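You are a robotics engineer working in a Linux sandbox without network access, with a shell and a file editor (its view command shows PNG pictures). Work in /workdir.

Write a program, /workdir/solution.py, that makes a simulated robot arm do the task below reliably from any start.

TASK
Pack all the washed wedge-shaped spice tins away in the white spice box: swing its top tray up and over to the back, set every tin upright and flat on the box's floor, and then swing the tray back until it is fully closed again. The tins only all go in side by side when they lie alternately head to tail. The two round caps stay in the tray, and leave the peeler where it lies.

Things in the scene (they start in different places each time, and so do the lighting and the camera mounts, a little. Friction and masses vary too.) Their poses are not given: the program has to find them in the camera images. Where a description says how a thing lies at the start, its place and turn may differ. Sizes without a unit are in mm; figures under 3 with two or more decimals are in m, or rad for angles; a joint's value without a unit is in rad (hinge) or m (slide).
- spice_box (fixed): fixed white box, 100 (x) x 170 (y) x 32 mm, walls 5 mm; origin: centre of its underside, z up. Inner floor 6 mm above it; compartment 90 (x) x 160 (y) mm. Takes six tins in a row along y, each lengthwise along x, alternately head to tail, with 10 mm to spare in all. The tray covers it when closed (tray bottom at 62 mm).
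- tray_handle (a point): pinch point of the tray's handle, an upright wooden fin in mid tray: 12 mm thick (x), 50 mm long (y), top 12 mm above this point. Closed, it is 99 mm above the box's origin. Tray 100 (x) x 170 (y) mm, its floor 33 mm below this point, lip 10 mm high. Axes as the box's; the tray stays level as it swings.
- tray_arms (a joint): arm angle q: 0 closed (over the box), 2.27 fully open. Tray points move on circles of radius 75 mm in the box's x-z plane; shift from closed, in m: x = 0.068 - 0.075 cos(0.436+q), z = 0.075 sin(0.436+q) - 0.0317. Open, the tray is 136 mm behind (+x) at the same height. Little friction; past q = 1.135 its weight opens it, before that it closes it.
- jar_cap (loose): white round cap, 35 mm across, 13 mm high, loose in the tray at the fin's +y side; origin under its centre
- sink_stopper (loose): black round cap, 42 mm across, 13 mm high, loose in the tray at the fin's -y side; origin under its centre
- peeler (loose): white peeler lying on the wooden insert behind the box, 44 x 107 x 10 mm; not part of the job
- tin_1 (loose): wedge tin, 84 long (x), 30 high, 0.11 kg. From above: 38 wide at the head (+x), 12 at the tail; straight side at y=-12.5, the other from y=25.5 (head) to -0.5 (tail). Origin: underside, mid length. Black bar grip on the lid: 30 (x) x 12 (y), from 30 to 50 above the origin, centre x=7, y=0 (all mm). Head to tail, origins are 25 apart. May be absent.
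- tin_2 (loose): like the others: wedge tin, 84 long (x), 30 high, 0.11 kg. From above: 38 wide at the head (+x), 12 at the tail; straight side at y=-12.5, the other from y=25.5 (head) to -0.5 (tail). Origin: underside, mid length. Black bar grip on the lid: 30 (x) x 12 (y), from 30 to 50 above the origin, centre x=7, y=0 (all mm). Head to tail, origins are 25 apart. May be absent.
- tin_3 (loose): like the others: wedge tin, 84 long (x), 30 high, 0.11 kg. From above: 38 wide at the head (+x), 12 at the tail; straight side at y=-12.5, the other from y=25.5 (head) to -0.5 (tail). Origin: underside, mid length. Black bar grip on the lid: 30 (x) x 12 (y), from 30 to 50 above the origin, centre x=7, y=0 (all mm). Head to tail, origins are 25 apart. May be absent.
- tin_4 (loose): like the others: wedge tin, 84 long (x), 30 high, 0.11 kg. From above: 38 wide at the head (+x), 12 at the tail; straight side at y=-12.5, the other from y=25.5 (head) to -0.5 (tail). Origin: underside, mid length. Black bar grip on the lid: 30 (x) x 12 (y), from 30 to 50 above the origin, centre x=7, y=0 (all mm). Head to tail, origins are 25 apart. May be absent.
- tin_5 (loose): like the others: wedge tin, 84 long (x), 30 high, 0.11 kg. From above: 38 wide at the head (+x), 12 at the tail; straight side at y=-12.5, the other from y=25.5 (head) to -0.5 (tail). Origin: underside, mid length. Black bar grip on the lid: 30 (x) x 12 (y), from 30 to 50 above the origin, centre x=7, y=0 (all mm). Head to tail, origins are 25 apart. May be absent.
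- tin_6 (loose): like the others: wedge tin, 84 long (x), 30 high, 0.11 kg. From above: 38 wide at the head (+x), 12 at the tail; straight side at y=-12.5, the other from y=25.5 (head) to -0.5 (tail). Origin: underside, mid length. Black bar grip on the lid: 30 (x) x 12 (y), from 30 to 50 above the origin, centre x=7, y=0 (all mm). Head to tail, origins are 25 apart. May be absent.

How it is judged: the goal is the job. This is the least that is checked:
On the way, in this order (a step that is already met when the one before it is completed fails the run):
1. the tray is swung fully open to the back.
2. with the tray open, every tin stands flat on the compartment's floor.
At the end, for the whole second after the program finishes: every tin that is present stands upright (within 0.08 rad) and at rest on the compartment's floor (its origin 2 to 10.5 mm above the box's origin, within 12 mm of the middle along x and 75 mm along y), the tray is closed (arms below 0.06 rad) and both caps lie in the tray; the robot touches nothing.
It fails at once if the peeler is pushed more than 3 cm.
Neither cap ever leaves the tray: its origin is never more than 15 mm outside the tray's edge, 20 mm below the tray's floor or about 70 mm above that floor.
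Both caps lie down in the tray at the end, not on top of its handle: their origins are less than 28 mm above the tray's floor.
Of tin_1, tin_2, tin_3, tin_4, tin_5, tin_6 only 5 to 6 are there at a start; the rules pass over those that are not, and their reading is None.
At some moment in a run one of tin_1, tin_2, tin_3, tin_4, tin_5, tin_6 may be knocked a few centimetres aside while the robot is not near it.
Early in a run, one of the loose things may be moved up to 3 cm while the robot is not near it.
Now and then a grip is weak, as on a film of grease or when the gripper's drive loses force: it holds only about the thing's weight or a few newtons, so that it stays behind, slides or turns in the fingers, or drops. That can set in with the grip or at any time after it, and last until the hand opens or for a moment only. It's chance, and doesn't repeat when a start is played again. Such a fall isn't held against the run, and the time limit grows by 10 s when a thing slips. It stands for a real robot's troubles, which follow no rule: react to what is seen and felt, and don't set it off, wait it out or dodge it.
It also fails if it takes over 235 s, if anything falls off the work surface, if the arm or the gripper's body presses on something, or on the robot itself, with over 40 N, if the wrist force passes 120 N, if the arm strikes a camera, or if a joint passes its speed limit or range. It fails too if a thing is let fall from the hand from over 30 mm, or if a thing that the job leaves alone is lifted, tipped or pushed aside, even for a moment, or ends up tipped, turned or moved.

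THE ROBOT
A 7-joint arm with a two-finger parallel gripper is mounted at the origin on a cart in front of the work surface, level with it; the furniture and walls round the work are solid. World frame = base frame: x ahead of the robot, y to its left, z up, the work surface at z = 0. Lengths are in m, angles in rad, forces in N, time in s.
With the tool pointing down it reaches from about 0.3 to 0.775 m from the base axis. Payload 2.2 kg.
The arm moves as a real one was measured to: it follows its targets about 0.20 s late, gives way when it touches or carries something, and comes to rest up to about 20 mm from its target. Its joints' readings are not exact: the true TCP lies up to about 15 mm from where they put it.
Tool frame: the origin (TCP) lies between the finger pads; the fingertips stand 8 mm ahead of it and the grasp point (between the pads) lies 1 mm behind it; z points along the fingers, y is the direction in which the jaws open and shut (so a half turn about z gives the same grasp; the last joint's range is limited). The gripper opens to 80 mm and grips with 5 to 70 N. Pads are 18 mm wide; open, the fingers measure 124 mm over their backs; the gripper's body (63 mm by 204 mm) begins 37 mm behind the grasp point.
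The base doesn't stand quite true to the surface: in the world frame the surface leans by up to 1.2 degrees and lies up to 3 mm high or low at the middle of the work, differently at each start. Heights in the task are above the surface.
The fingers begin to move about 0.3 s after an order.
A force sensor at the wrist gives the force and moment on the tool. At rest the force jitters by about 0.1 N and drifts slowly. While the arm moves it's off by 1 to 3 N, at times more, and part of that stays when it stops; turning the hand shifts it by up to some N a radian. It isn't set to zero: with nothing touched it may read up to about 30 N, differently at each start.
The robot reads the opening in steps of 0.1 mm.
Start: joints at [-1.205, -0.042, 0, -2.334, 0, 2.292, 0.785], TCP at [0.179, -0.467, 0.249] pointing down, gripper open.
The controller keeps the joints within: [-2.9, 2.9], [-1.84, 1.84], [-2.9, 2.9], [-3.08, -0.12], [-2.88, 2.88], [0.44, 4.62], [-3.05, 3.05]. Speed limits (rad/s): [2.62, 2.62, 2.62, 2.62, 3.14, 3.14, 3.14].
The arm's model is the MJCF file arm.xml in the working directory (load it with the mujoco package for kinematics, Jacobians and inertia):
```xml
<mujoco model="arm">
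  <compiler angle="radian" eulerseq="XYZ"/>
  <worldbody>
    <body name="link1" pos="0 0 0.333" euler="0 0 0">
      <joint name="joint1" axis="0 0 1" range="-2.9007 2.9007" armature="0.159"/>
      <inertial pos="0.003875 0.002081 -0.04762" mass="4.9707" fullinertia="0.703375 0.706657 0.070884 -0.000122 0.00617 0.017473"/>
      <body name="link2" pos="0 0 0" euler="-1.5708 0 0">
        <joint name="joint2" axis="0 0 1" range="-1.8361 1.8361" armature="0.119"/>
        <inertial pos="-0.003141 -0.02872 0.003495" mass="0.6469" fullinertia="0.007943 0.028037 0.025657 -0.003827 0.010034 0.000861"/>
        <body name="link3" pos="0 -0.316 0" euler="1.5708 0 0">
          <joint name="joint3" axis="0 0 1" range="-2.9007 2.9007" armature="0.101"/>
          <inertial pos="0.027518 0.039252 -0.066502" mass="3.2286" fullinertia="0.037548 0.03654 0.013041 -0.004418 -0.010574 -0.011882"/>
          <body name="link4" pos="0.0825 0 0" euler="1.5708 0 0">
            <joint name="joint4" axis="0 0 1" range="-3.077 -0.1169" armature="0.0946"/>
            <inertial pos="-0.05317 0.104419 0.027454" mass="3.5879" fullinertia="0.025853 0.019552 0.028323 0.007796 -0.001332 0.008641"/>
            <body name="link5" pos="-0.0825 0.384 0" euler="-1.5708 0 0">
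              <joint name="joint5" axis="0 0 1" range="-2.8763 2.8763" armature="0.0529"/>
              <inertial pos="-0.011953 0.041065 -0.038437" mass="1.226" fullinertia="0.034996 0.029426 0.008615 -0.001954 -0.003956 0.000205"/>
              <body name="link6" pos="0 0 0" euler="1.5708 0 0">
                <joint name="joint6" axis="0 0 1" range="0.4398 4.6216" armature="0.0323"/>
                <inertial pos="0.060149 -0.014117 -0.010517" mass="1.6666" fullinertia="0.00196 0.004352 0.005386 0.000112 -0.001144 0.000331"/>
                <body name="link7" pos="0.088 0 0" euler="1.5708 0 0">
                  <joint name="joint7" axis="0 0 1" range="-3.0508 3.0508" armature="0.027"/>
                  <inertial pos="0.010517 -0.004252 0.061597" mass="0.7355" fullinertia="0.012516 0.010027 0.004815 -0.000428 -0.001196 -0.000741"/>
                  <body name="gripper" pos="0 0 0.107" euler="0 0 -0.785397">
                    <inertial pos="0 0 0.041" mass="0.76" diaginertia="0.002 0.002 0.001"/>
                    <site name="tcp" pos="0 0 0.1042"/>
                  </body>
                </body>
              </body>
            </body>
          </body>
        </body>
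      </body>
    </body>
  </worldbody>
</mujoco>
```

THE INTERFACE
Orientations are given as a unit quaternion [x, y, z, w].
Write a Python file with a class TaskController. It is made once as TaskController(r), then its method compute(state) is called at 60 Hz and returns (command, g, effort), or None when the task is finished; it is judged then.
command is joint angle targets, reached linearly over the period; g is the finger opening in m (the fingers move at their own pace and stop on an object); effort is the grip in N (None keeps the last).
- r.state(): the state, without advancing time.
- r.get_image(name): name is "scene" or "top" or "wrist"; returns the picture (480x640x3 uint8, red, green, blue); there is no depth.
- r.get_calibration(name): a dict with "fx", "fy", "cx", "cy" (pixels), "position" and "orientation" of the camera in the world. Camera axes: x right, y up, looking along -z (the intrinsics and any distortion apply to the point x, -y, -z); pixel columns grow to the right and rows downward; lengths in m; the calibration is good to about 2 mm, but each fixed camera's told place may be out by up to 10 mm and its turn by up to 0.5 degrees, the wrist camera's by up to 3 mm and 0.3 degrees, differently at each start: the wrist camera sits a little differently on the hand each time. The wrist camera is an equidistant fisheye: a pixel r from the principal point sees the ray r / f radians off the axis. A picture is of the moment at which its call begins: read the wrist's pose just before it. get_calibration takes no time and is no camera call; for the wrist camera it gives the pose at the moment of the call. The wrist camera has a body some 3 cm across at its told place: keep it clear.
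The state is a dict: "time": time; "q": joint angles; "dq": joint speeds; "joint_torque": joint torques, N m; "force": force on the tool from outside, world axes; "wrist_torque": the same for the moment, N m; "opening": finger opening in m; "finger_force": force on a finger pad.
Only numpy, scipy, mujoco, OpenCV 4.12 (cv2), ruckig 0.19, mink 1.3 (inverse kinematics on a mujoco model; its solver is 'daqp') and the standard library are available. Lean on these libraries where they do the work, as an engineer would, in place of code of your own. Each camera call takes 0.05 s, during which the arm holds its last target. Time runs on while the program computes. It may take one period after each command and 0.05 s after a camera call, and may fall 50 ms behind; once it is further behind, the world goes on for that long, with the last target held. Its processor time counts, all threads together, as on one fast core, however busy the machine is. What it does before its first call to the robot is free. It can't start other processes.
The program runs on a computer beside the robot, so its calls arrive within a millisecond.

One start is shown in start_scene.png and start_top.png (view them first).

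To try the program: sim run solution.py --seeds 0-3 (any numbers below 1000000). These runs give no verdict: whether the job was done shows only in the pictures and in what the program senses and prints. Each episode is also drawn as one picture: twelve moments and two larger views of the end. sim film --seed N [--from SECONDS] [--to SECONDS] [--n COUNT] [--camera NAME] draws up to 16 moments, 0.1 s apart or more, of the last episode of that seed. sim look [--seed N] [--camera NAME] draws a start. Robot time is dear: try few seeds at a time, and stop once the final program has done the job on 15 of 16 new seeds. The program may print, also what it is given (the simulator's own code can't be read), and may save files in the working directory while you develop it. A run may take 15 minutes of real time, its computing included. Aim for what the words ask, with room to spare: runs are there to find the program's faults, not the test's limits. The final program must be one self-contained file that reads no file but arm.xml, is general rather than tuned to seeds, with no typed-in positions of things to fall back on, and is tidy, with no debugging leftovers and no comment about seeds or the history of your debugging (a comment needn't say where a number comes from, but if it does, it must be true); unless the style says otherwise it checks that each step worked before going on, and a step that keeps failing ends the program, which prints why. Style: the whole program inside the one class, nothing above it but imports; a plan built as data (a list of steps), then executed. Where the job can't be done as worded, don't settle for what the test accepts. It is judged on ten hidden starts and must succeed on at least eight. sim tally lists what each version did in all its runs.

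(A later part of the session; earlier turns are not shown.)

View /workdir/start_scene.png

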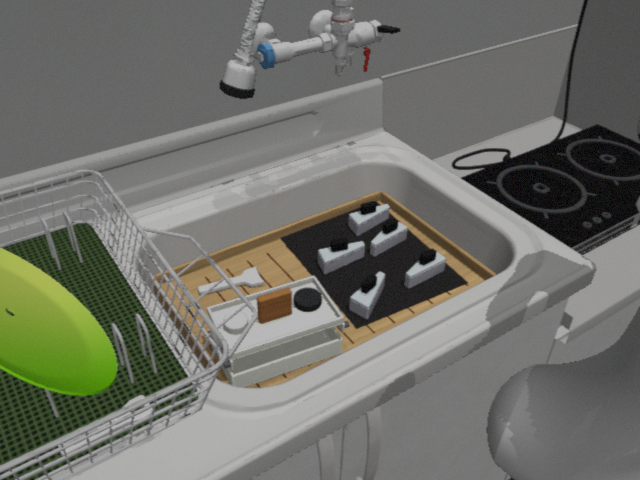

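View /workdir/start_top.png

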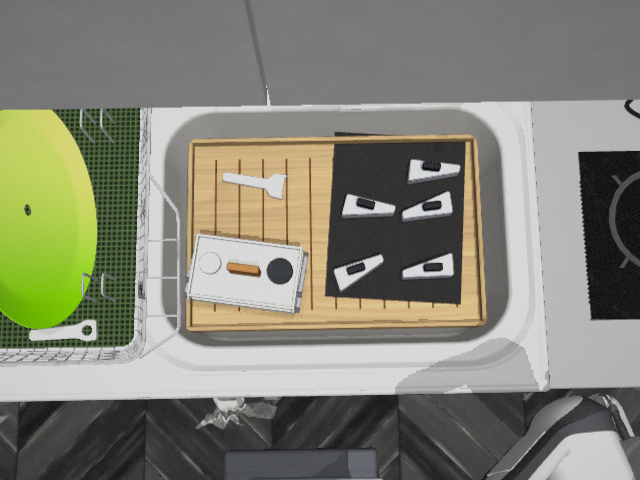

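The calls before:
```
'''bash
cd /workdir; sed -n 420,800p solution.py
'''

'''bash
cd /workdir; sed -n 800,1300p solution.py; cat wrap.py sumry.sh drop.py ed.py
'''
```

```text
        return np.abs(self.apply(tin, self.tin_corners) - self.apply(before, self.tin_corners)).max()

    def search_mat(self):
        """Looks over the mat with the wrist camera for a tin that the top camera did not make out."""
        middle = self.on_floor(self.frame(*self.mat, self.heading(self.box)))
        for shift in (0.0, 0.06):
            yield from self.travel(middle @ self.frame(0, shift, 0.2, -np.pi / 2))
            view = yield from self.steady_look()
            tins = self.note_tins(view, middle, (0.16, 0.15))
            tins = tins or [t for t in self.find_tins(view, middle, (0.16, 0.15), self.any_attitude, pitch=0.005) if not self.in_box(t)]
            if tins:
                return tins[0]
        raise self.Trouble("a tin is missing")

    # ------------------------------------------------------------------ planning

    def row_yaw(self, place):
        """The first tin has its straight side to the far wall; the others follow head to tail."""
        return np.pi * (place % 2 == 0)

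    def gap(self, row):
        """The range of y in which the next tin's origin fits between the near wall and the row."""
        outline = self.apply(self.frame(yaw=self.row_yaw(len(row))), self.tin_corners[:4])
        low = -0.08 - outline[:, 1].min()
        if not row:
            return low, 0.08 - outline[:, 1].max()
        facing = [[0, 1], [3, 2]][len(row) % 2]
        ours, theirs = outline[facing], self.apply(row[-1], self.tin_corners[facing])
        return low, np.min(np.polyval(np.polyfit(theirs[:, 0], theirs[:, 1], 1), ours[:, 0]) - ours[:, 1])

    def tray_shift(self, angle):
        return self.frame(self.back * (0.068 - 0.075 * np.cos(0.436 + angle)), 0, 0.075 * np.sin(0.436 + angle) - 0.0317)

    def in_box(self, tin):
        return np.all(np.abs(self.apply(np.linalg.inv(self.box) @ tin, self.BAR)[:2]) < (0.05, 0.085))

    def in_row(self, row):
        return [(self.box @ tin, self.tin_shape["solids"]) for tin in row]

    def things(self, apart_from=None):
        """The box with its open tray, and the tins, as (pose, solids)."""
        tins = self.in_row(self.row) + [(tin, self.tin_shape["solids"]) for tin in self.outside]
        tins = [tin for tin in tins if apart_from is None or not self.overlap(apart_from, tin[0])]
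        return tins + [(self.box @ self.frame(yaw=np.pi * (self.back < 0)), self.open_box)]

    def clearance(self, points, obstacles):
        """The least distance from each set of points to the obstacles; negative if one is inside."""
        return np.min([(self.apply(np.linalg.inv(pose), points) @ planes[:, :3].T + planes[:, 3]).max(axis=-1).min(axis=-1)
                       for pose, solids in obstacles for planes in solids], axis=0)

    def hand_room(self, tin, grasp, things, shifts=np.zeros((1, 3))):
        """The hand's clearance at a grasp and on its way there, for each shift of the tin."""
        hand = tin @ grasp.pose @ self.FLIP
        points = self.apply(hand, self.hand_points(grasp.opening)) + shifts[:, None]
        floor = self.box[:3, 3] if self.in_box(tin) else self.apply(tin, self.tin_corners[:4]).mean(axis=0)
        sink = self.level(self.frame(*floor)) @ self.frame(-floor[0], -floor[1])
        swept = np.concatenate([points - d * hand[:3, 2] for d in np.linspace(0, self.LOOK, 5)], axis=1)
        return np.minimum(self.clearance(points, things + [(sink, self.sink)]), self.clearance(swept, [(np.eye(4), self.rack)]))

    def grasps(self, tin, place):
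        """The grasps for a tin, best first, with z pointing up out of the hand.

        The lengthwise ones leave the camera on the box's near side when the tin is turned into its place.
        Those across the bar, with the hand upright or leaning, only serve to draw a tin out.
        """
        for height, opening in ((0.046, 0.05), (0.0505, 0.044)):
            yield self.Grasp(self.frame(self.BAR[0], 0, height, self.row_yaw(place) - np.pi / 2), opening, 0.030)
        nearest = np.pi * (np.sin(self.heading(tin) - self.heading(self.box)) > 0)
        for rock, height, yaw, lean in itertools.product((0, 0.14, -0.14), (0.046, 0.0505), (nearest, nearest + np.pi),
                                                         (0, 0.25, -0.25, 0.45, -0.45)):
            leaning = self.posed(Rotation.from_euler("XY", (rock, lean)).as_matrix(), 0)
            yield self.Grasp(self.frame(self.BAR[0], 0, height, yaw) @ leaning, 0.032, 0.012)

    def roomy_grasp(self, tin, place):
        """The first grasp that leaves the hand room, or else the roomiest."""
        things, rated = self.things(apart_from=tin), []
        for grasp in self.grasps(tin, place):
            rated.append(grasp._replace(clearance=self.hand_room(tin, grasp, things)[0]))
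            if rated[-1].clearance > self.margin:
                break
        return max(rated, key=lambda grasp: grasp.clearance)

    def choose_grasp(self, tin, place):
        if self.lean(tin) > 0.7:
            raise self.Trouble("a tin lies on its side, and this program cannot stand it up")
        grasp = self.roomy_grasp(tin, place)
        if grasp.clearance < -0.012:
            raise self.Trouble("there is no room for the hand at the tin")
        return grasp

    def pick_cost(self, tin, place):
        """Tins near the box's entrance go first, so that few are passed over; awkward ones go last."""
        grasp, entrance = self.roomy_grasp(tin, place), self.box @ self.frame(0, -0.15, 0, -np.pi / 2)
        lengthwise = tin @ next(self.grasps(tin, place)).pose
        turn = abs(np.subtract(*(self.hand(pose, self.wrist_middle(pose))[3] for pose in (lengthwise, entrance))))
        awkward = (grasp.width < 0.02) + (grasp.clearance < self.margin)
        return np.linalg.norm((tin - entrance)[:2, 3]) + 0.1 * turn + awkward

    def free_spot(self, tin, place, drawn):
        """The nearest spot on the mat with room for the tin and a lengthwise grasp, and whether it has all that.

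        If the tin is to be drawn there, the straight way must be free too.
        """
        tin = self.on_floor(tin)
        spots = self.mat[:2] + np.array(list(itertools.product(np.linspace(-0.1, 0.1, 15), np.linspace(-0.07, 0.07, 11))))
        shifts = np.array([self.on_floor(self.frame(*spot))[:3, 3] for spot in spots]) - tin[:3, 3]
        things, outline = self.things(), self.apply(tin, self.tin_shape["points"][::5])
        lack = np.minimum(self.clearance(outline + shifts[:, None], things) - 0.008,
                          self.hand_room(tin, next(self.grasps(tin, place)), things, shifts) - 0.004)
        if drawn:
            in_the_way = things[:-1] + [(self.box, self.box_shape["solids"])]
            for part in np.linspace(0.2, 0.9, 8):
                lack = np.minimum(lack, self.clearance(outline + part * shifts[:, None], in_the_way) + 0.001)
        best = np.argmax(np.minimum(lack, 0) - 0.005 * np.linalg.norm(shifts, axis=1))
        return self.frame(*shifts[best]) @ tin, lack[best] > -0.001

    # ------------------------------------------------------------------ poses

    @staticmethod
    def frame(x=0.0, y=0.0, z=0.0, yaw=0.0):
        c, s = np.cos(yaw), np.sin(yaw)
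        return np.array([[c, -s, 0, x], [s, c, 0, y], [0, 0, 1, z], [0, 0, 0, 1.]])

    @staticmethod
    def posed(attitude, origin):
        pose = np.eye(4)
        pose[:3, :3], pose[:3, 3] = attitude, origin
        return pose

    @staticmethod
    def apply(pose, points):
        return np.asarray(points) @ pose[:3, :3].T + pose[:3, 3]

    @staticmethod
    def heading(pose):
        return np.arctan2(pose[1, 0], pose[0, 0])

    @staticmethod
    def wrap(angle):
        return (angle + np.pi) % (2 * np.pi) - np.pi

    def lean(self, pose):
        return np.arccos(np.clip(pose[:3, 2] @ self.box[:3, 2], -1, 1))

    def level(self, pose):
        """The pose with its z axis set square to the surface."""
        result = self.box @ self.frame(yaw=self.heading(pose) - self.heading(self.box))
        result[:3, 3] = pose[:3, 3]
        return result

    def on_floor(self, pose):
        """The pose stood upright on the plane that the box stands on."""
        result = self.level(pose)
        result[2, 3] -= self.apply(np.linalg.inv(self.box), result[:3, 3])[2]
        return result

    def resting(self, tin):
        """A tin's pose, freed of the noise in its measured lean if it stands flat."""
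        if self.lean(tin) > 0.14:
            return tin
        result = self.level(tin)
        result[:3, 3] += self.apply(tin, self.BAR) - self.apply(result, self.BAR)
        return result

    def pose_of(self, coordinates):
        """The tool's pose for (x, y, z, yaw, lean about x, lean about y)."""
        pose = self.frame(*coordinates[:4]) @ self.FLIP
        pose[:3, :3] = Rotation.from_rotvec([*coordinates[4:], 0]).as_matrix() @ pose[:3, :3]
        return pose

    def hand(self, pose, near=None):
        """The coordinates that put the tool at a pose whose z axis points up out of the hand.

        The yaw is the one near the given or present yaw; for a long turn, the one the last joint can reach.
        """
        up = pose[:3, 2]
        lean = np.array([-up[1], up[0], 0]) / np.sinc(np.arccos(min(up[2], 1)) / np.pi)
        yaw = self.heading(Rotation.from_rotvec(-lean).as_matrix() @ pose[:3, :3])
        if near is None:
            near = self.target()[3]
            if abs(self.wrap(yaw - near)) > 0.5 or abs(near - self.wrist_middle(pose)) > np.pi + 0.3:
                near = self.wrist_middle(pose)
        return np.r_[pose[:3, 3], near + self.wrap(yaw - near), lean[:2]]

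    @staticmethod
    def wrist_middle(pose):
        """The tool's yaw at the middle of the last joint's range."""
        return np.arctan2(pose[1, 3], pose[0, 3]) + np.pi / 4

    def tool(self):
        self.data.qpos[:] = self.state["q"]
        mujoco.mj_kinematics(self.model, self.data)
        return self.posed(self.data.site_xmat[0].reshape(3, 3), self.data.site_xpos[0])

    # ------------------------------------------------------------------ motion

    def target(self):
        return np.array(self.ref.target_position)

    def aim(self, target, speed=0.3):
        self.ref.target_position = list(target)
        self.ref.synchronization = ruckig.Synchronization.Phase
        self.ref.max_velocity = [speed] * 3 + [1.3, 0.6, 0.6]
        self.ref.max_acceleration = [0.7] * 3 + [4.0, 2.0, 2.0]
        self.ref.max_jerk = [4.0] * 3 + [25.0, 12.0, 12.0]
        self.arrived = False

    def rest_at(self, coordinates):
        self.ref.current_position = self.ref.target_position = list(coordinates)
        self.ref.current_velocity = self.ref.current_acceleration = [0.0] * 6
        self.arrived = True

    def hold_here(self):
        """Makes the arm's actual place its reference, which relieves any contact."""
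        self.rest_at(self.hand(self.tool() @ self.FLIP, near=self.ref.current_position[3]))
        self.ik.update(self.state["q"])
        self.trail.extend([self.state["q"].copy()] * self.trail.maxlen)

    def advance_reference(self):
        try:
            result = self.otg.update(self.ref, self.out)
        except ruckig.RuckigError:  # synchronising the axes can fail numerically on a vanishingly short move
            self.ref.synchronization = ruckig.Synchronization.No
            result = self.otg.update(self.ref, self.out)
        self.out.pass_to_input(self.ref)
        if result != ruckig.Result.Working:
            self.rest_at(self.target())

    def servo(self):
        """Advances the reference and returns the joint targets that make the soft arm follow it.

        Inertia, damping and friction are fed forward. While firm, the error against the reference of one
        servo delay ago is also fed back; otherwise the arm keeps its own give.
        """
        if not self.arrived:
            self.advance_reference()
        self.ik_tool.set_target(mink.SE3.from_matrix(self.pose_of(self.ref.current_position)))
        for _ in range(2):
            step = mink.solve_ik(self.ik, [self.ik_tool, self.ik_elbow], 1.0, "daqp", damping=1e-6, limits=self.ik_limits)
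            self.ik.integrate_inplace(step, 1.0)
        self.trail.appendleft(self.ik.q.copy())
        q = self.trail
        self.data.qpos[:] = q[0]
        mujoco.mj_forward(self.model, self.data)
        jac = np.zeros((6, 7))
        mujoco.mj_jacSite(self.model, self.data, jac[:3], jac[3:], 0)
        stiffness = self.JOINT_K + jac.T @ self.TOOL_K @ jac
        velocity = (q[0] - q[1]) / self.DT
        acceleration = np.clip((q[0] - 2 * q[1] + q[2]) / self.DT ** 2, -6, 6)
        error = q[6] - self.state["q"]
        rate_error = (q[5] - q[7]) / (2 * self.DT) - self.state["dq"]
        self.lag = jac @ error
        feedback = error * self.firm
        self.integral = np.clip(self.integral + 2.2 * self.DT * stiffness @ np.clip(feedback, -0.01, 0.01), -4, 4)
        torque = np.zeros(7)
        mujoco.mj_mulM(self.model, self.data, torque, acceleration + 3.5 * rate_error)
        torque += (self.JOINT_D + jac.T @ self.TOOL_D @ jac) @ velocity + self.integral
        torque += 0.85 * self.FRICTION * np.clip(velocity / 0.01 + feedback / 0.001, -1, 1)
        return q[0] + feedback + np.linalg.solve(stiffness, torque)

    def wait(self, seconds):
        for _ in range(round(seconds / self.DT)):
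            yield

    def move(self, target, speed=0.3, blend=0.0, stop=None):
        """Moves to the coordinates, or to within blend of them. Returns True if stop() cut the move short."""
        self.aim(target, speed)
        while not self.arrived:
            yield
            if stop is not None and stop():
                self.hold_here()
                return True
            remaining = self.target() - self.ref.current_position
            if np.linalg.norm(remaining[:3]) < blend and abs(remaining[3]) < 10 * blend:
                break
        return False

    def travel(self, pose, speed=0.3):
        """Moves over the sink to a pose (z up); long turns of the hand are made over the mat's front."""
        target = self.hand(pose)
        if abs(target[3] - self.target()[3]) > 2.3:
            middle = target.copy()
            middle[:3] = *self.apply(self.box, [0, -0.15, 0])[:2], max(target[2], self.target()[2])
            middle[3] += np.clip(self.target()[3] - target[3], -0.5, 0.5)
            yield from self.move(middle, speed, blend=0.04)
        yield from self.move(target, speed)

    def rise(self, height, blend=0.01):
        """Backs the hand out along its own axis to at least this height above the box's origin."""
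        target = self.target()
        axis, short = self.pose_of(target)[:3, 2], self.box[2, 3] + height - target[2]
        if short > blend:
            yield from self.move(target + [*(axis * short / axis[2]), 0, 0, 0], speed=0.2, blend=blend)

    def descend(self, target, speed, creep=0.011, stop=None):
        """Goes down to the coordinates, slowly over the last stretch. Returns True on contact."""
        guard = self.force_guard(5, [0, 0, 1])

        def halt():
            return guard() or (stop is not None and stop())

        way = self.target()[:3] - target[:3]
        near = target + [*(way * creep / max(np.linalg.norm(way), creep)), 0, 0, 0]
        if (yield from self.move(near, speed, blend=0.003, stop=halt)):
            return True
        if (yield from self.move(target, 0.02, stop=halt)):
            return True
        for _ in range(8):
            yield
            if halt():
                self.hold_here()
                return True
        return False

    def force_guard(self, limit, axis=None):
        """A test for the force having changed by more than limit since now, along an axis or in all."""
        start = self.state["force"].copy()
        axes = np.eye(3) if axis is None else np.array([axis])
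        return lambda: np.linalg.norm(axes @ (self.state["force"] - start)) > limit

    def settle(self, limit=1.0):
        yield from self.wait(0.15)
        for _ in range(round(limit / self.DT)):
            if np.linalg.norm(self.lag[:3]) < 0.0008 and np.abs(self.state["dq"]).max() < 0.012:
                return
            yield

    def grip(self, width, thing):
        """Grips a thing of this width. A grip that feels weak is let go and taken anew."""
        opening = self.opening
        for _ in range(3):
            yield from self.close_fingers()
            between = abs(self.state["opening"] - width) < 0.004
            if between and not self.grip_is_weak():
                return
            yield from self.release(opening)
            if not between:
                raise self.Trouble(f"the {thing} is not between the fingers")
        raise self.Trouble(f"the grip on the {thing} stays weak")

    def grip_is_weak(self):
        return self.state["finger_force"] < self.GRIP / 3

    def close_fingers(self):
        self.opening = 0.0
        yield from self.wait(0.5)
        for _ in range(15):
            before = self.state["opening"]
            yield from self.wait(0.1)
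            if abs(self.state["opening"] - before) < 0.0003:
                return

    def release(self, opening):
        self.opening, self.held = opening, None
        for _ in range(round(2 / self.DT)):
            yield
            if self.state["opening"] > opening - 0.002:
                return

    # ------------------------------------------------------------------ shapes

    @staticmethod
    def rectangle(length, width, x=0.0, y=0.0):
        return [(x + i * length / 2, y + j * width / 2) for i, j in ((-1, -1), (1, -1), (1, 1), (-1, 1))]

    @staticmethod
    def ring(outline, z):
        return [((*a, z), (*b, z)) for a, b in zip(outline, outline[1:] + outline[:1])]

    def prism(self, outline, low, high):
        """The edges of an upright prism."""
        return self.ring(outline, low) + self.ring(outline, high) + [((*a, low), (*a, high)) for a in outline]

    @staticmethod
    def solid(corners):
        """The planes that bound a convex body."""
        return np.unique(ConvexHull(np.reshape(corners, (-1, 3))).equations.round(7), axis=0)

    def shape(self, edges, solids, pitch, black_above=np.inf):
        """Points along the edges, the edges' directions, which are black, and the bodies that can hide them."""
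        points, along = [], []
```

```text
        points, along = [], []
        for a, b in np.array(edges):
            length = np.linalg.norm(b - a)
            for s in np.linspace(0.002, length - 0.002, max(2, round(length / pitch))):
                points.append(a + (b - a) * s / length)
                along.append((b - a) / length)
        points = np.array(points)
        return {"points": points, "along": np.array(along), "black": points[:, 2] > black_above,
                "solids": [self.solid(s) for s in solids]}

    @staticmethod
    def face(corners, dots):
        """A face of a tin: dots on it, and pairs of points just inside and just outside its outline."""
        inside, outside = [], []
        for a, b in zip(corners, np.roll(corners, -1, axis=0)):
            length = np.linalg.norm(b - a)
            inward = corners.mean(axis=0) - a
            inward -= (b - a) * (inward @ (b - a)) / length ** 2
            inward *= 0.003 / np.linalg.norm(inward)
            for point in np.linspace(a, b, 4 + int(length / 0.012))[1:-1]:
                inside.append(point + inward)
                outside.append(point - inward)
        return {"dots": np.array(dots), "inside": np.array(inside), "outside": np.array(outside)}

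    def build_shapes(self):
        rect, prism = self.rectangle, self.prism
        rounded = [(x - np.copysign(.0005, x), y - np.copysign(.0004, y + .005)) for x, y in self.WEDGE]
        body, bar = prism(rounded, .0004, .030), prism(rect(.0295, .0115, self.BAR[0]), .030, .0497)
        self.tin_shape = self.shape(body + bar, [body, bar], 0.003, black_above=0.031)
        self.tin_corners = np.array([(*corner, z) for z in (0, .030) for corner in self.WEDGE])
        self.bar_dots = self.BAR + np.array(list(itertools.product((-.013, -.005, .005, .013), (-.0045, .0045), (-.008, .008))))
        lid = [(x, y, .030) for x in (-.039, -.032, -.025, -.018, .029, .034, .039) for y in np.linspace(-.0105, .010 + .31 * x, 3)]
        sides = [[(x, y + slope * x, z) for x in np.linspace(-.039, .039, 7) for z in (.003, .015, .027)]
                 for y, slope in ((-.0125, 0), (.0125, .31))]
        self.faces = [self.face(self.tin_corners[corners], dots) for corners, dots in
                      (([4, 5, 6, 7], lid), ([0, 1, 5, 4], sides[0]), ([3, 2, 6, 7], sides[1]))]

        walls = [prism(rect(.005, .17, s * .0475), 0, .032) for s in (-1, 1)]
        walls += [prism(rect(.1, .005, 0, s * .0825), 0, .032) for s in (-1, 1)]
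        self.box_shape = self.shape(prism(rect(.1, .17), 0, .032) + self.ring(rect(.09, .16), .032),
                                    walls + [prism(rect(.1, .17), 0, self.FLOOR)], 0.005)
        fin = prism(rect(.012, .05), .066, .111)
        self.tray_shape = self.shape(self.ring(rect(.1, .17), .076) + self.ring(rect(.092, .162), .076) + fin, [fin], 0.004)

        arm = ((.015, 0), (.015, .034), (.088, .072), (.125, .072), (.125, 0))
        arms = [[(x, side * y, z) for y in (.085, .098) for x, z in arm] for side in (-1, 1)]
        tray = [prism(rect(.1, .17, .136), 0, .079), prism(rect(.024, .062, .136), 0, .111)]
        self.open_box = [self.solid(s) for s in walls + tray + arms]
        (near, far), (right, left) = self.SINK
        rims = [rect(.2, 2, near - .1), rect(.2, 2, far + .1), rect(2, .2, 0, right - .1), rect(2, .2, 0, left + .1)]
        self.sink = [self.solid(prism(rim, 0, self.RIM_ABOVE_MAT)) for rim in rims]
        self.rack = [self.solid(prism(rect(2, .4, 0, y + .2), z, .32)) for y, z in self.RACK]
        self.links = {name: [self.solid(list(itertools.product(*ranges)))] for name, ranges in self.LINKS.items()}

        def attitudes(leans, turns):
            return [Rotation.from_euler("ZYX", (yaw, *lean)).as_matrix()
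                    for lean in leans for yaw in np.arange(turns) * 2 * np.pi / turns]
        self.upright = attitudes([(0, 0)], 48)
        self.any_attitude = attitudes([(0, 0), (.3, 0), (-.3, 0), (0, .45), (0, -.45), (0, np.pi / 2), (-.3, -np.pi / 2)], 30)

    def finger_corners(self, opening, side, margin=0.0):
        gap = opening / 2
        return [(x, side * y, z) for x in (-.0095 - margin, .0095 + margin)
                for y, z in ((gap - margin, .008 + margin), (gap + .013 + margin, .008 + margin),
                             (gap + .024 + 3 * margin, -.02), (gap + .024 + 3 * margin, -.04), (gap - margin, -.04))]

    def hand_points(self, opening):
        """Points on the fingers, the gripper's body, the camera and the wrist, in the tool frame."""
        body = list(itertools.product(np.linspace(-.0315, .0315, 5), np.linspace(-.102, .102, 19), [-.038]))
        body += list(itertools.product((-.0315, .0315), (-.102, .102), (-.07, -.104)))
        wrist = [(.05 * np.cos(a), .05 * np.sin(a), z) for a in np.arange(12) * np.pi / 6 for z in (-.11, -.15)]
        camera = list(self.camera + list(itertools.product((-.018, .018), repeat=3)))
        return np.array(body + wrist + camera + self.finger_corners(opening, -1) + self.finger_corners(opening, 1))

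    # ------------------------------------------------------------------ cameras

    def look(self, name="wrist"):
        """Takes a picture, with all that is needed to relate it to the arm's frame."""
        self.state = self.r.state()
        calibration, tool = self.r.get_calibration(name), self.tool()
        image = cv2.GaussianBlur(self.r.get_image(name).astype(np.float32), (0, 0), 0.7)
        pose = self.posed(Rotation.from_quat(calibration["orientation"]).as_matrix(), calibration["position"])
        if name == "wrist":
            hand = [self.finger_corners(self.state["opening"], side, 0.003) for side in (-1, 1)]
            blockers = [(tool, [self.solid(part) for part in hand + [self.prism(self.rectangle(.042, .21), -.07, -.04)]])]
        else:
            pose[:3, 3] += self.top_shift
            blockers = [(self.posed(self.data.body(link).xmat.reshape(3, 3), self.data.body(link).xpos), solids)
                        for link, solids in self.links.items()]
        red, green, blue = cv2.split(image)
        grey = (red + green + blue) / 3
        tint = 1 - cv2.min(cv2.min(red, green), blue) / (cv2.max(cv2.max(red, green), blue) + 1)
        grey /= np.percentile(grey[::4, ::4], 97)
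        return {"image": image, "pose": pose @ self.FLIP, "tool": tool, "fisheye": name == "wrist",
                "focal": np.array([calibration["fx"], calibration["fy"]]),
                "centre": np.array([calibration["cx"], calibration["cy"]]),
                "blockers": blockers, "grey": grey, "tint": tint,
                "light": np.clip((grey - 0.32) / 0.12, 0, 1) * np.clip((0.32 - tint) / 0.1, 0, 1),
                "dark": np.clip((0.5 - grey) / 0.12, 0, 1) * np.clip((0.5 - tint) / 0.1, 0, 1)}

    def steady_look(self, patience=1.0):
        yield from self.settle(patience)
        return self.look()

    @staticmethod
    def project(view, points):
        p = (points - view["pose"][:3, 3]) @ view["pose"][:3, :3]
        radius = np.hypot(p[..., 0], p[..., 1]) + 1e-12
        scale = np.arctan2(radius, p[..., 2]) / radius if view["fisheye"] else 1 / p[..., 2]
        return view["centre"] + view["focal"] * p[..., :2] * scale[..., None]

    @staticmethod
    def at_height(view, pixel, z):
        """Where a pixel's ray meets a level plane."""
        p = (pixel - view["centre"]) / view["focal"]
        radius = np.linalg.norm(p) + 1e-12
        ray = view["pose"][:3, :3] @ np.r_[p, radius / np.tan(radius) if view["fisheye"] else 1]
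        return view["pose"][:3, 3] + ray * (z - view["pose"][2, 3]) / ray[2]

    @staticmethod
    def sample(picture, pixels):
        return cv2.remap(picture, pixels.astype(np.float32), None, cv2.INTER_LINEAR)

    def visible(self, view, points, blockers=()):
        """Which points are in the picture and not behind the hand or the given (pose, solids)."""
        pixels = self.project(view, points)
        seen = np.all((pixels > 6) & (pixels < (634, 474)), axis=1)
        for pose, solids in [*view["blockers"], *blockers]:
            inverse = np.linalg.inv(pose)
            start, eye = self.apply(inverse, points), self.apply(inverse, view["pose"][:3, 3])
            for planes in solids:
                slope = (eye - start) @ planes[:, :3].T + 1e-12
                crossing = -(start @ planes[:, :3].T + planes[:, 3] + 0.0001) / slope
                seen &= np.where(slope < 0, crossing, 0).max(axis=1) >= np.where(slope > 0, crossing, 1).min(axis=1)
        return seen

    # ------------------------------------------------------------------ fitting edges

    def find_edges(self, view, pixels, tangents, width):
        """Across each model edge, the offset and strength of the nearest clear edge in the picture."""
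        normals = tangents[:, ::-1] * (1, -1)
        steps = np.arange(-np.ceil(1.5 * width) - 2, np.ceil(1.5 * width) + 2.1, 0.5)
        line = pixels[:, None] + steps[:, None] * normals[:, None]
        profile = sum(self.sample(view["image"], line + k * tangents[:, None]) for k in (-2, 0, 2)) / 3
        slope = np.linalg.norm(profile[:, 2:] - profile[:, :-2], axis=2)
        before, peak, after = slope[:, :-2], slope[:, 1:-1], slope[:, 2:]
        offsets = steps[2:-2] + 0.25 * (after - before) / np.maximum(2 * peak - before - after, 1e-6)
        strength = ((peak >= before) & (peak > after) & (peak > 3.5)) * peak / (peak + 12)
        best = np.arange(len(pixels)), (strength * np.exp(-0.5 * (steps[2:-2] / width) ** 2)).argmax(axis=1)
        return normals, np.where(strength[best] > 0, offsets[best], 0), strength[best]

    def fit(self, view, shape, guess, reach, spread, blockers=()):
        """Pulls a shape's edges onto the picture's, from up to reach pixels away.

        spread is how far the pose may plausibly differ from the guess (three shifts, three turns).
        Returns the pose and the share of the visible edges that was matched.
        """
        pose = guess.copy()
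        prior = (2.0 / np.array(spread)) ** 2
        for width in np.geomspace(reach, 1.5, 6):
            points = self.apply(pose, shape["points"])
            seen = self.visible(view, points, [(pose, shape["solids"]), *blockers])
            if seen.sum() < 25:
                return guess, 0.0
            points, along = points[seen], shape["along"][seen] @ pose[:3, :3].T
            pixels = self.project(view, points)
            tangents = self.project(view, points + 0.001 * along) - pixels
            size = np.linalg.norm(tangents, axis=1) + 1e-9
            normals, offset, strength = self.find_edges(view, pixels, tangents / size[:, None], width)
            weight = strength * np.minimum(size / np.median(size), 1)
            motions = [*np.eye(3), *(np.cross(axis, points - pose[:3, 3]) for axis in np.eye(3))]
            jac = np.stack([((self.project(view, points + 1e-4 * m) - pixels) * normals).sum(axis=1) / 1e-4 for m in motions], 1)
            drift = np.r_[pose[:3, 3] - guess[:3, 3], Rotation.from_matrix(pose[:3, :3] @ guess[:3, :3].T).as_rotvec()]
            step = np.zeros(6)
            for scale in (1, 0.4, 0.4, 0.4, 0.4):
                weighted = jac.T * weight / (1 + ((offset - jac @ step) / (scale * width)) ** 2)
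                step = np.linalg.solve(weighted @ jac + np.diag(prior), weighted @ offset - prior * drift)
            pose[:3, 3] += step[:3]
            pose[:3, :3] = Rotation.from_rotvec(step[3:]).as_matrix() @ pose[:3, :3]
        matched = (strength > 0) & (np.abs(offset - jac @ step) < 1.2)
        black_on_black = shape["black"][seen] & (self.sample(view["dark"], pixels + [[[-2.5]], [[2.5]]] * normals).min(axis=0) > 0.5)
        return pose, matched[~black_on_black].sum() / max((~black_on_black).sum(), 20)

    def around(self, pose, step):
        return [pose @ self.frame(dx, dy) for dx, dy in itertools.product((0, -step, step), repeat=2)]

    def best_fit(self, view, shape, guesses, spread, blockers=()):
        pose, _ = max((self.fit(view, shape, g, 7, spread, blockers) for g in guesses), key=lambda result: result[1])
        return self.fit(view, shape, pose, 3, spread, blockers)

    # ------------------------------------------------------------------ finding things

    def find_fin(self, view):
        """The pixels of the tray's handle: a brown patch of the right size with white all round it."""
        red, green, _ = cv2.split(view["image"])
        brown = ((view["tint"] > 0.3) & (red > 1.15 * green) & (red > 35)).astype(np.uint8)
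        count, labels, stats, _ = cv2.connectedComponentsWithStats(cv2.morphologyEx(brown, cv2.MORPH_OPEN, np.ones((3, 3))))
        top_area = 0.012 * 0.05 * (view["focal"][0] / (view["pose"][2, 3] - self.RIM_HEIGHT)) ** 2
        best, best_score = None, 0.5
        for label in range(1, count):
            if 0.6 < stats[label, cv2.CC_STAT_AREA] / top_area < 4:
                patch = (labels == label).astype(np.uint8)
                border = cv2.dilate(patch, np.ones((11, 11))) > cv2.dilate(patch, np.ones((5, 5)))
                score = view["light"][border].mean()
                if score > best_score:
                    best, best_score = np.argwhere(patch)[:, ::-1].astype(float), score
        if best is None:
            raise self.Trouble("the tray's handle is not to be seen")
        return best

    def fin_yaw(self, view, pixels):
        middle = pixels.mean(axis=0)
        length = np.linalg.svd(pixels - middle, full_matrices=False)[2][0]
        a, b = (self.at_height(view, middle + s * length, self.RIM_HEIGHT) for s in (-1, 1))
        return np.arctan((a[0] - b[0]) / (b[1] - a[1]))

    def see_tray(self, angle):
        """Looks from above whether the tray is at this end of its swing; returns its pose if so."""
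        expected = self.box @ self.tray_shift(angle)
        self.opening = 0.045
        yield from self.travel(expected @ self.frame(0, 0, 0.155, -np.pi / 2), speed=0.2)
        view = yield from self.steady_look()
        tray, quality = self.best_fit(view, self.tray_shape, self.around(expected, 0.004), (.02, .02, .01, .02, .02, .1))
        error = np.abs((np.linalg.inv(expected) @ tray)[:3, 3])
        fin = self.project(view, self.apply(tray, [[[0, y, 0.111] for y in (-0.015, 0, 0.015)]]))
        brown = self.sample(view["tint"], fin).mean() > 0.3
        return tray if brown and quality > 0.55 and np.all(error < (0.01, 0.012, 0.0035 if angle == self.CLOSED else 0.008)) else None

    def upper_face(self, attitude):
        return self.faces[0 if abs(attitude[2, 1]) < 0.7 else 1 if attitude[2, 1] < 0 else 2]

    def probe(self, view, layer, attitude, origins, points):
        """The picture's values at points of a tin, for each of the tin's possible origins."""
        return self.sample(view[layer], self.project(view, origins[:, None] + np.asarray(points) @ attitude.T))

    def likeness(self, view, attitude, origins):
        """For tins at these origins, how well the picture shows a black bar and a light upper face."""
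        return (self.probe(view, "dark", attitude, origins, self.bar_dots).mean(axis=1)
                * self.probe(view, "light", attitude, origins, self.upper_face(attitude)["dots"]).mean(axis=1))

    def contrast(self, view, attitude, origins):
        """For tins at these origins, how clearly the picture changes across the upper face's outline."""
        inside, outside = (self.probe(view, "image", attitude, origins, self.upper_face(attitude)[k]) for k in ("inside", "outside"))
        step = np.linalg.norm(inside - outside, axis=2)
        return (step / (step + 30)).mean(axis=1)

    def find_tins(self, view, area, reach, attitudes, lifts=(0.0,), pitch=0.003, tries=24, least_contrast=0.58):
        """Tins whose bars are within reach (x, y) of the pose area, which lies on their floor. Best first."""
        grid = self.apply(area, list(itertools.product(*(np.arange(-r, r + 1e-6, pitch) for r in reach), [0])))
        rivals_tried = 2 if attitudes is self.upright else 12
        spots, proposals = {}, []
        for lift, attitude in itertools.product(lifts, attitudes):
            height = round(lift + attitude[2] @ self.BAR - (self.tin_corners @ attitude[2]).min(), 3)
            if height not in spots:
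                bars = grid + [0, 0, height]
                dark = self.sample(view["dark"], self.project(view, bars[None]))[0] > 0.7
                spots[height] = bars[dark & self.visible(view, bars)]
            origins = spots[height] - attitude @ self.BAR
            for end in ([-.028, -.005, .026], [.034, .004, .026]):
                if len(origins):
                    origins = origins[self.probe(view, "light", attitude, origins, [end])[:, 0] > 0.4]
            if len(origins):
                scores = self.likeness(view, attitude, origins) * (0.1 + self.contrast(view, attitude, origins))
                proposals += [(scores[i], origins[i], attitude) for i in np.flatnonzero(scores > 0.2)]
        starts = []
        for _, origin, attitude in sorted(proposals, key=lambda p: -p[0])[:1500]:
            rivals = [s for s in starts if np.linalg.norm(origin - s[:3, 3]) < 0.02]
            if len(rivals) < rivals_tried and all(np.sum(attitude * s[:3, :3]) < 2.93 for s in rivals):
                starts.append(self.posed(attitude, origin))
                if len(starts) == tries:
                    break
        lean = 0.03 if attitudes is self.upright else 0.2
        spread = (.02, .02, .01, lean, lean, .3) if view["fisheye"] else (.02, .02, .001, .01, .01, .3)
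        rated = []
        for start in starts:
            tin, quality = self.fit(view, self.tin_shape, start, 8 if view["fisheye"] else 3, spread)
            likeness, contrast = (rate(view, tin[:3, :3], tin[None, :3, 3])[0] for rate in (self.likeness, self.contrast))
            if likeness > 0.6 and quality > 0.5 and contrast > least_contrast:
                rated.append((quality * likeness * (0.3 + contrast), tin))
        tins = []
        for _, tin in sorted(rated, key=lambda r: -r[0]):
            if not any(self.overlap(tin, other) for other in tins):
                tins.append(tin)
        return tins

    def overlap(self, tin, other):
        """Whether two poses cannot both be tins, because one would reach into the other."""
        planes = self.tin_shape["solids"][0]
        points = self.apply(np.linalg.inv(other) @ tin, np.linspace((-.04, -.006, .015), (.04, .006, .015), 17))
        apart = np.linalg.norm(self.apply(tin, self.BAR)[:2] - self.apply(other, self.BAR)[:2])
        return apart < 0.02 or (points @ planes[:, :3].T + planes[:, 3]).max(axis=1).min() < 0

    def note_tins(self, view, centre, reach):
        """Renews the list of upright tins outside the box, within reach (x, y) of a pose. Returns those seen.

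        Tins that this picture could not show are remembered, unless one seen nearby accounts for them.
        """
        area = self.on_floor(self.frame(*centre[:3, 3]))
        seen = [tin for tin in self.find_tins(view, area, reach, self.upright) if not self.in_box(tin)]
        new = [tin for tin in seen if not any(self.overlap(tin, old) for old in self.outside)]
        unseen = [old for old in self.outside if not any(self.overlap(tin, old) for tin in seen) and not (
            np.all(np.abs((old - area)[:2, 3]) < np.subtract(reach, 0.012))
            and self.visible(view, self.apply(old, self.faces[0]["outside"])).all())]
        for tin in new:
            if unseen and len(seen) + len(unseen) + len(self.row) > self.count:
                distances = [np.linalg.norm((tin - old)[:2, 3]) for old in unseen]
                if min(distances) < 0.08:
                    del unseen[np.argmin(distances)]
        self.outside = seen + unseen
        return seen

    def note_from_top(self, view):
        """Renews the list of tins from the top camera's picture of the sink beside the box."""
        (near, far), (right, left) = self.SINK
        ends = self.box[1, 3] - 0.08 * self.back, right + 0.05 if self.back > 0 else left - 0.05
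        self.note_tins(view, self.frame((near + far) / 2, np.mean(ends)), ((far - near) / 2 - 0.02, np.ptp(ends) / 2))

    def find_again(self, view, expected):
        """Finds a tin in the wrist camera's picture, where it was expected or near there."""
        def distance(tin):
            return np.linalg.norm((self.apply(tin, self.BAR) - self.apply(expected, self.BAR))[:2])

        area = self.on_floor(self.frame(*self.apply(expected, self.BAR)))
        if self.in_box(expected) or self.lean(expected) > 0.14:
            tin, quality = self.fit(view, self.tin_shape, expected, 6, (.01, .01, .005, .05, .05, .2))
            tins = [tin] if quality > 0.55 else []
        else:
            tins = [tin for tin in self.note_tins(view, area, (0.1, 0.1)) if distance(tin) < 0.08]
        tins = tins or self.find_tins(view, area, (0.02, 0.02), self.any_attitude, (0, 0.014, 0.028), least_contrast=0.2)[:1]
        if not tins:
            raise self.Trouble("the tin is not where it was seen")
        return min(tins, key=distance)

    @staticmethod
    def short_dark(view, kernel):
        """The view with only those dark patches that are shorter than the kernel, which leaves out shaded walls."""
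        surround = cv2.morphologyEx(view["grey"], cv2.MORPH_CLOSE, np.ones(kernel, np.uint8))
        return {**view, "dark": view["dark"] * np.clip((0.85 - view["grey"] / (surround + 1e-3)) / 0.12, 0, 1)}

    def read_row(self, view):
        """Finds the tins that stand head to tail on the box's floor."""
        view = self.short_dark(view, (1, 95))
        origins = self.apply(self.box, list(itertools.product((-.003, 0, .003), np.arange(-.069, .0691, .0015), [self.FLOOR])))
        proposals = []
        for yaw in (0, np.pi):
            attitude = (self.box @ self.frame(yaw=yaw))[:3, :3]
            proposals += [(score, self.posed(attitude, origin))
                          for score, origin in zip(self.likeness(view, attitude, origins), origins) if score > 0.6]
        starts = []
        for _, pose in sorted(proposals, key=lambda p: -p[0]):
            if all(abs((pose[:3, 3] - s[:3, 3]) @ self.box[:3, 1]) > 0.019 for s in starts):
                starts.append(pose)
        self.row = []
        for start in sorted(starts, key=lambda s: -s[:3, 3] @ self.box[:3, 1]):
            blockers = [(self.box, self.box_shape["solids"])] + [(s, self.tin_shape["solids"]) for s in starts if s is not start]
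            tin, quality = self.fit(view, self.tin_shape, start, 4, (.005, .005, .001, .02, .02, .1), blockers)
            local = np.linalg.inv(self.box) @ tin
            turn = self.wrap(self.heading(local) - self.row_yaw(len(self.row)))
            if quality < 0.55 or abs(turn) > 0.2 or abs(local[2, 3] - self.FLOOR) > 0.005 or self.lean(tin) > 0.08:
                break
            self.row.append(local)

    def find_misplaced(self, view):
        """Looks in and round the box for a tin that is not part of the row."""
        view = self.short_dark(self.short_dark(view, (1, 125)), (125, 1))
        for tin in self.row:
            bar = self.project(view, self.apply(self.box @ tin, self.BAR + 1.5 * (self.bar_dots - self.BAR)))
            cv2.fillConvexPoly(view["dark"], cv2.convexHull(bar.astype(np.int32)), 0)
        area = self.box @ self.frame(0, -0.012, self.FLOOR / 2)
        tins = self.find_tins(view, area, (0.076, 0.096), self.any_attitude, (0, 0.014, 0.028), 0.004, 36, 0.2)
        return next((tin for tin in tins if not any(self.overlap(tin, other) for other in self.outside)), None)

import pickle, os
np.set_printoptions(precision=4,suppress=True,linewidth=160)
def show(P): return np.r_[P[:3,3]*1000,Rotation.from_matrix(P[:3,:3]).as_euler('ZYX',degrees=True)].round(1).tolist()
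class Rec:
    def __init__(s,r): s.r=r; s.shots=[]; s.tag=''
    def state(s): return s.r.state()
    def get_calibration(s,n): return s.r.get_calibration(n)
    def get_image(s,n):
        st=s.r.state(); c=s.r.get_calibration(n); im=s.r.get_image(n)
        s.shots.append(dict(name=n,c=c,im=im,q=st['q'],t=st['time'],op=st['opening'],tag=s.tag)); return im
Base=TaskController
class TaskController(Base):
    def __init__(s,r):
        s.log=[]; s.fits=[]; super().__init__(Rec(r))
    def fit(s,view,shape,guess,*a,**k):
        out=super().fit(view,shape,guess,*a,**k)
        s.fits.append((view['id'],[n for n,v in vars(s).items() if v is shape][0],guess,*out)); return out
    def look(s,*a):
        v=super().look(*a); v['id']=len(s.r.shots)-1; return v
    def inspect_box(s):
        r=yield from super().inspect_box()
        print('%.1f row'%s.state['time'],[(t[:3,3]*1000).round(1).tolist()+[round(float(np.degrees(s.wrap(2*s.heading(t))/2)),1)] for t in s.row],'out',len(s.outside),'mis',None if s.misplaced is None else show(np.linalg.inv(s.box)@s.misplaced),'box',show(s.box))
        return r
    def take_hold(s,*a):
        g=yield from super().take_hold(*a)
        print('  %.1f held'%s.state['time'],show(s.FLIP@s.held),'clear %.1f'%(g.clearance*1000),'h %.4f w %.3f'%(g.pose[2,3],g.width),'q3 %.2f q7 %.2f'%tuple(s.state['q'][[2,6]]),'at',s.target().round(2),'out',len(s.outside)); return g
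    def dump(s):
        n=len([f for f in os.listdir('d') if f.startswith('run')])
        fn='d/run%03d_%05d.pkl'%(n,np.random.default_rng().integers(99999)); print('saved',fn)
        for x in s.r.shots: x['im']=cv2.imencode('.jpg',x['im'],[cv2.IMWRITE_JPEG_QUALITY,97,cv2.IMWRITE_JPEG_SAMPLING_FACTOR,cv2.IMWRITE_JPEG_SAMPLING_FACTOR_444])[1].ravel()
        pickle.dump((s.log,s.r.shots,s.fits),open(fn,'wb'))
    def compute(s,st):
        try: out=super().compute(st)
        except Exception:
            import traceback; print(traceback.format_exc()); out=None
        if out is None or st['time']>230: s.dump(); return None
        s.log.append((st,np.array(s.ref.current_position),s.lag.copy(),out[0],s.integral.copy(),out[1])); return out
grep -v " row \| held \|drawn" o.txt | sed 's/peaks (forces.*limit)://; s/, [0-9.]* s of it.*//' | grep -v printed | cut -c1-170
grep " row " o.txt | grep "out 0" | cut -c1-220

Base2=TaskController
class TaskController(Base2):
    # test harness: lets a tin go part-way through a carry
    ATTEMPTS=7
    def __init__(s,r):
        s.rng=np.random.default_rng(); s.at=None; s.n=0; s.dropped=False; super().__init__(r)
    def insert(s,row):
        if not s.dropped and s.state['time']<170:
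            s.at=s.state['time']+s.rng.uniform(*WINDOW); s.dropped=True
        else: s.dropped=False
        r=yield from super().insert(row); s.at=None; return r
    def compute(s,st):
        out=super().compute(st)
        if out is not None and s.at is not None and s.at<st['time']<s.at+.2:
            if st['time']-s.at<1/60: print('  DROP order %.1f'%st['time'],show(np.linalg.inv(s.box)@s.tool()@s.held))
            return out[0],0.036,out[2]
        return out
WINDOW=(0.0,1.6)
class Ed:
    def __init__(s,fn='solution.py'): s.fn=fn; s.s=open(fn).read()
    def rep(s,a,b): assert s.s.count(a)==1,(s.s.count(a),a); s.s=s.s.replace(a,b)
    def span(s,a,b,t): i=s.s.index(a); j=s.s.index(b,i); s.s=s.s[:i]+t+s.s[j:]
    def save(s): open(s.fn,'w').write(s.s)
```

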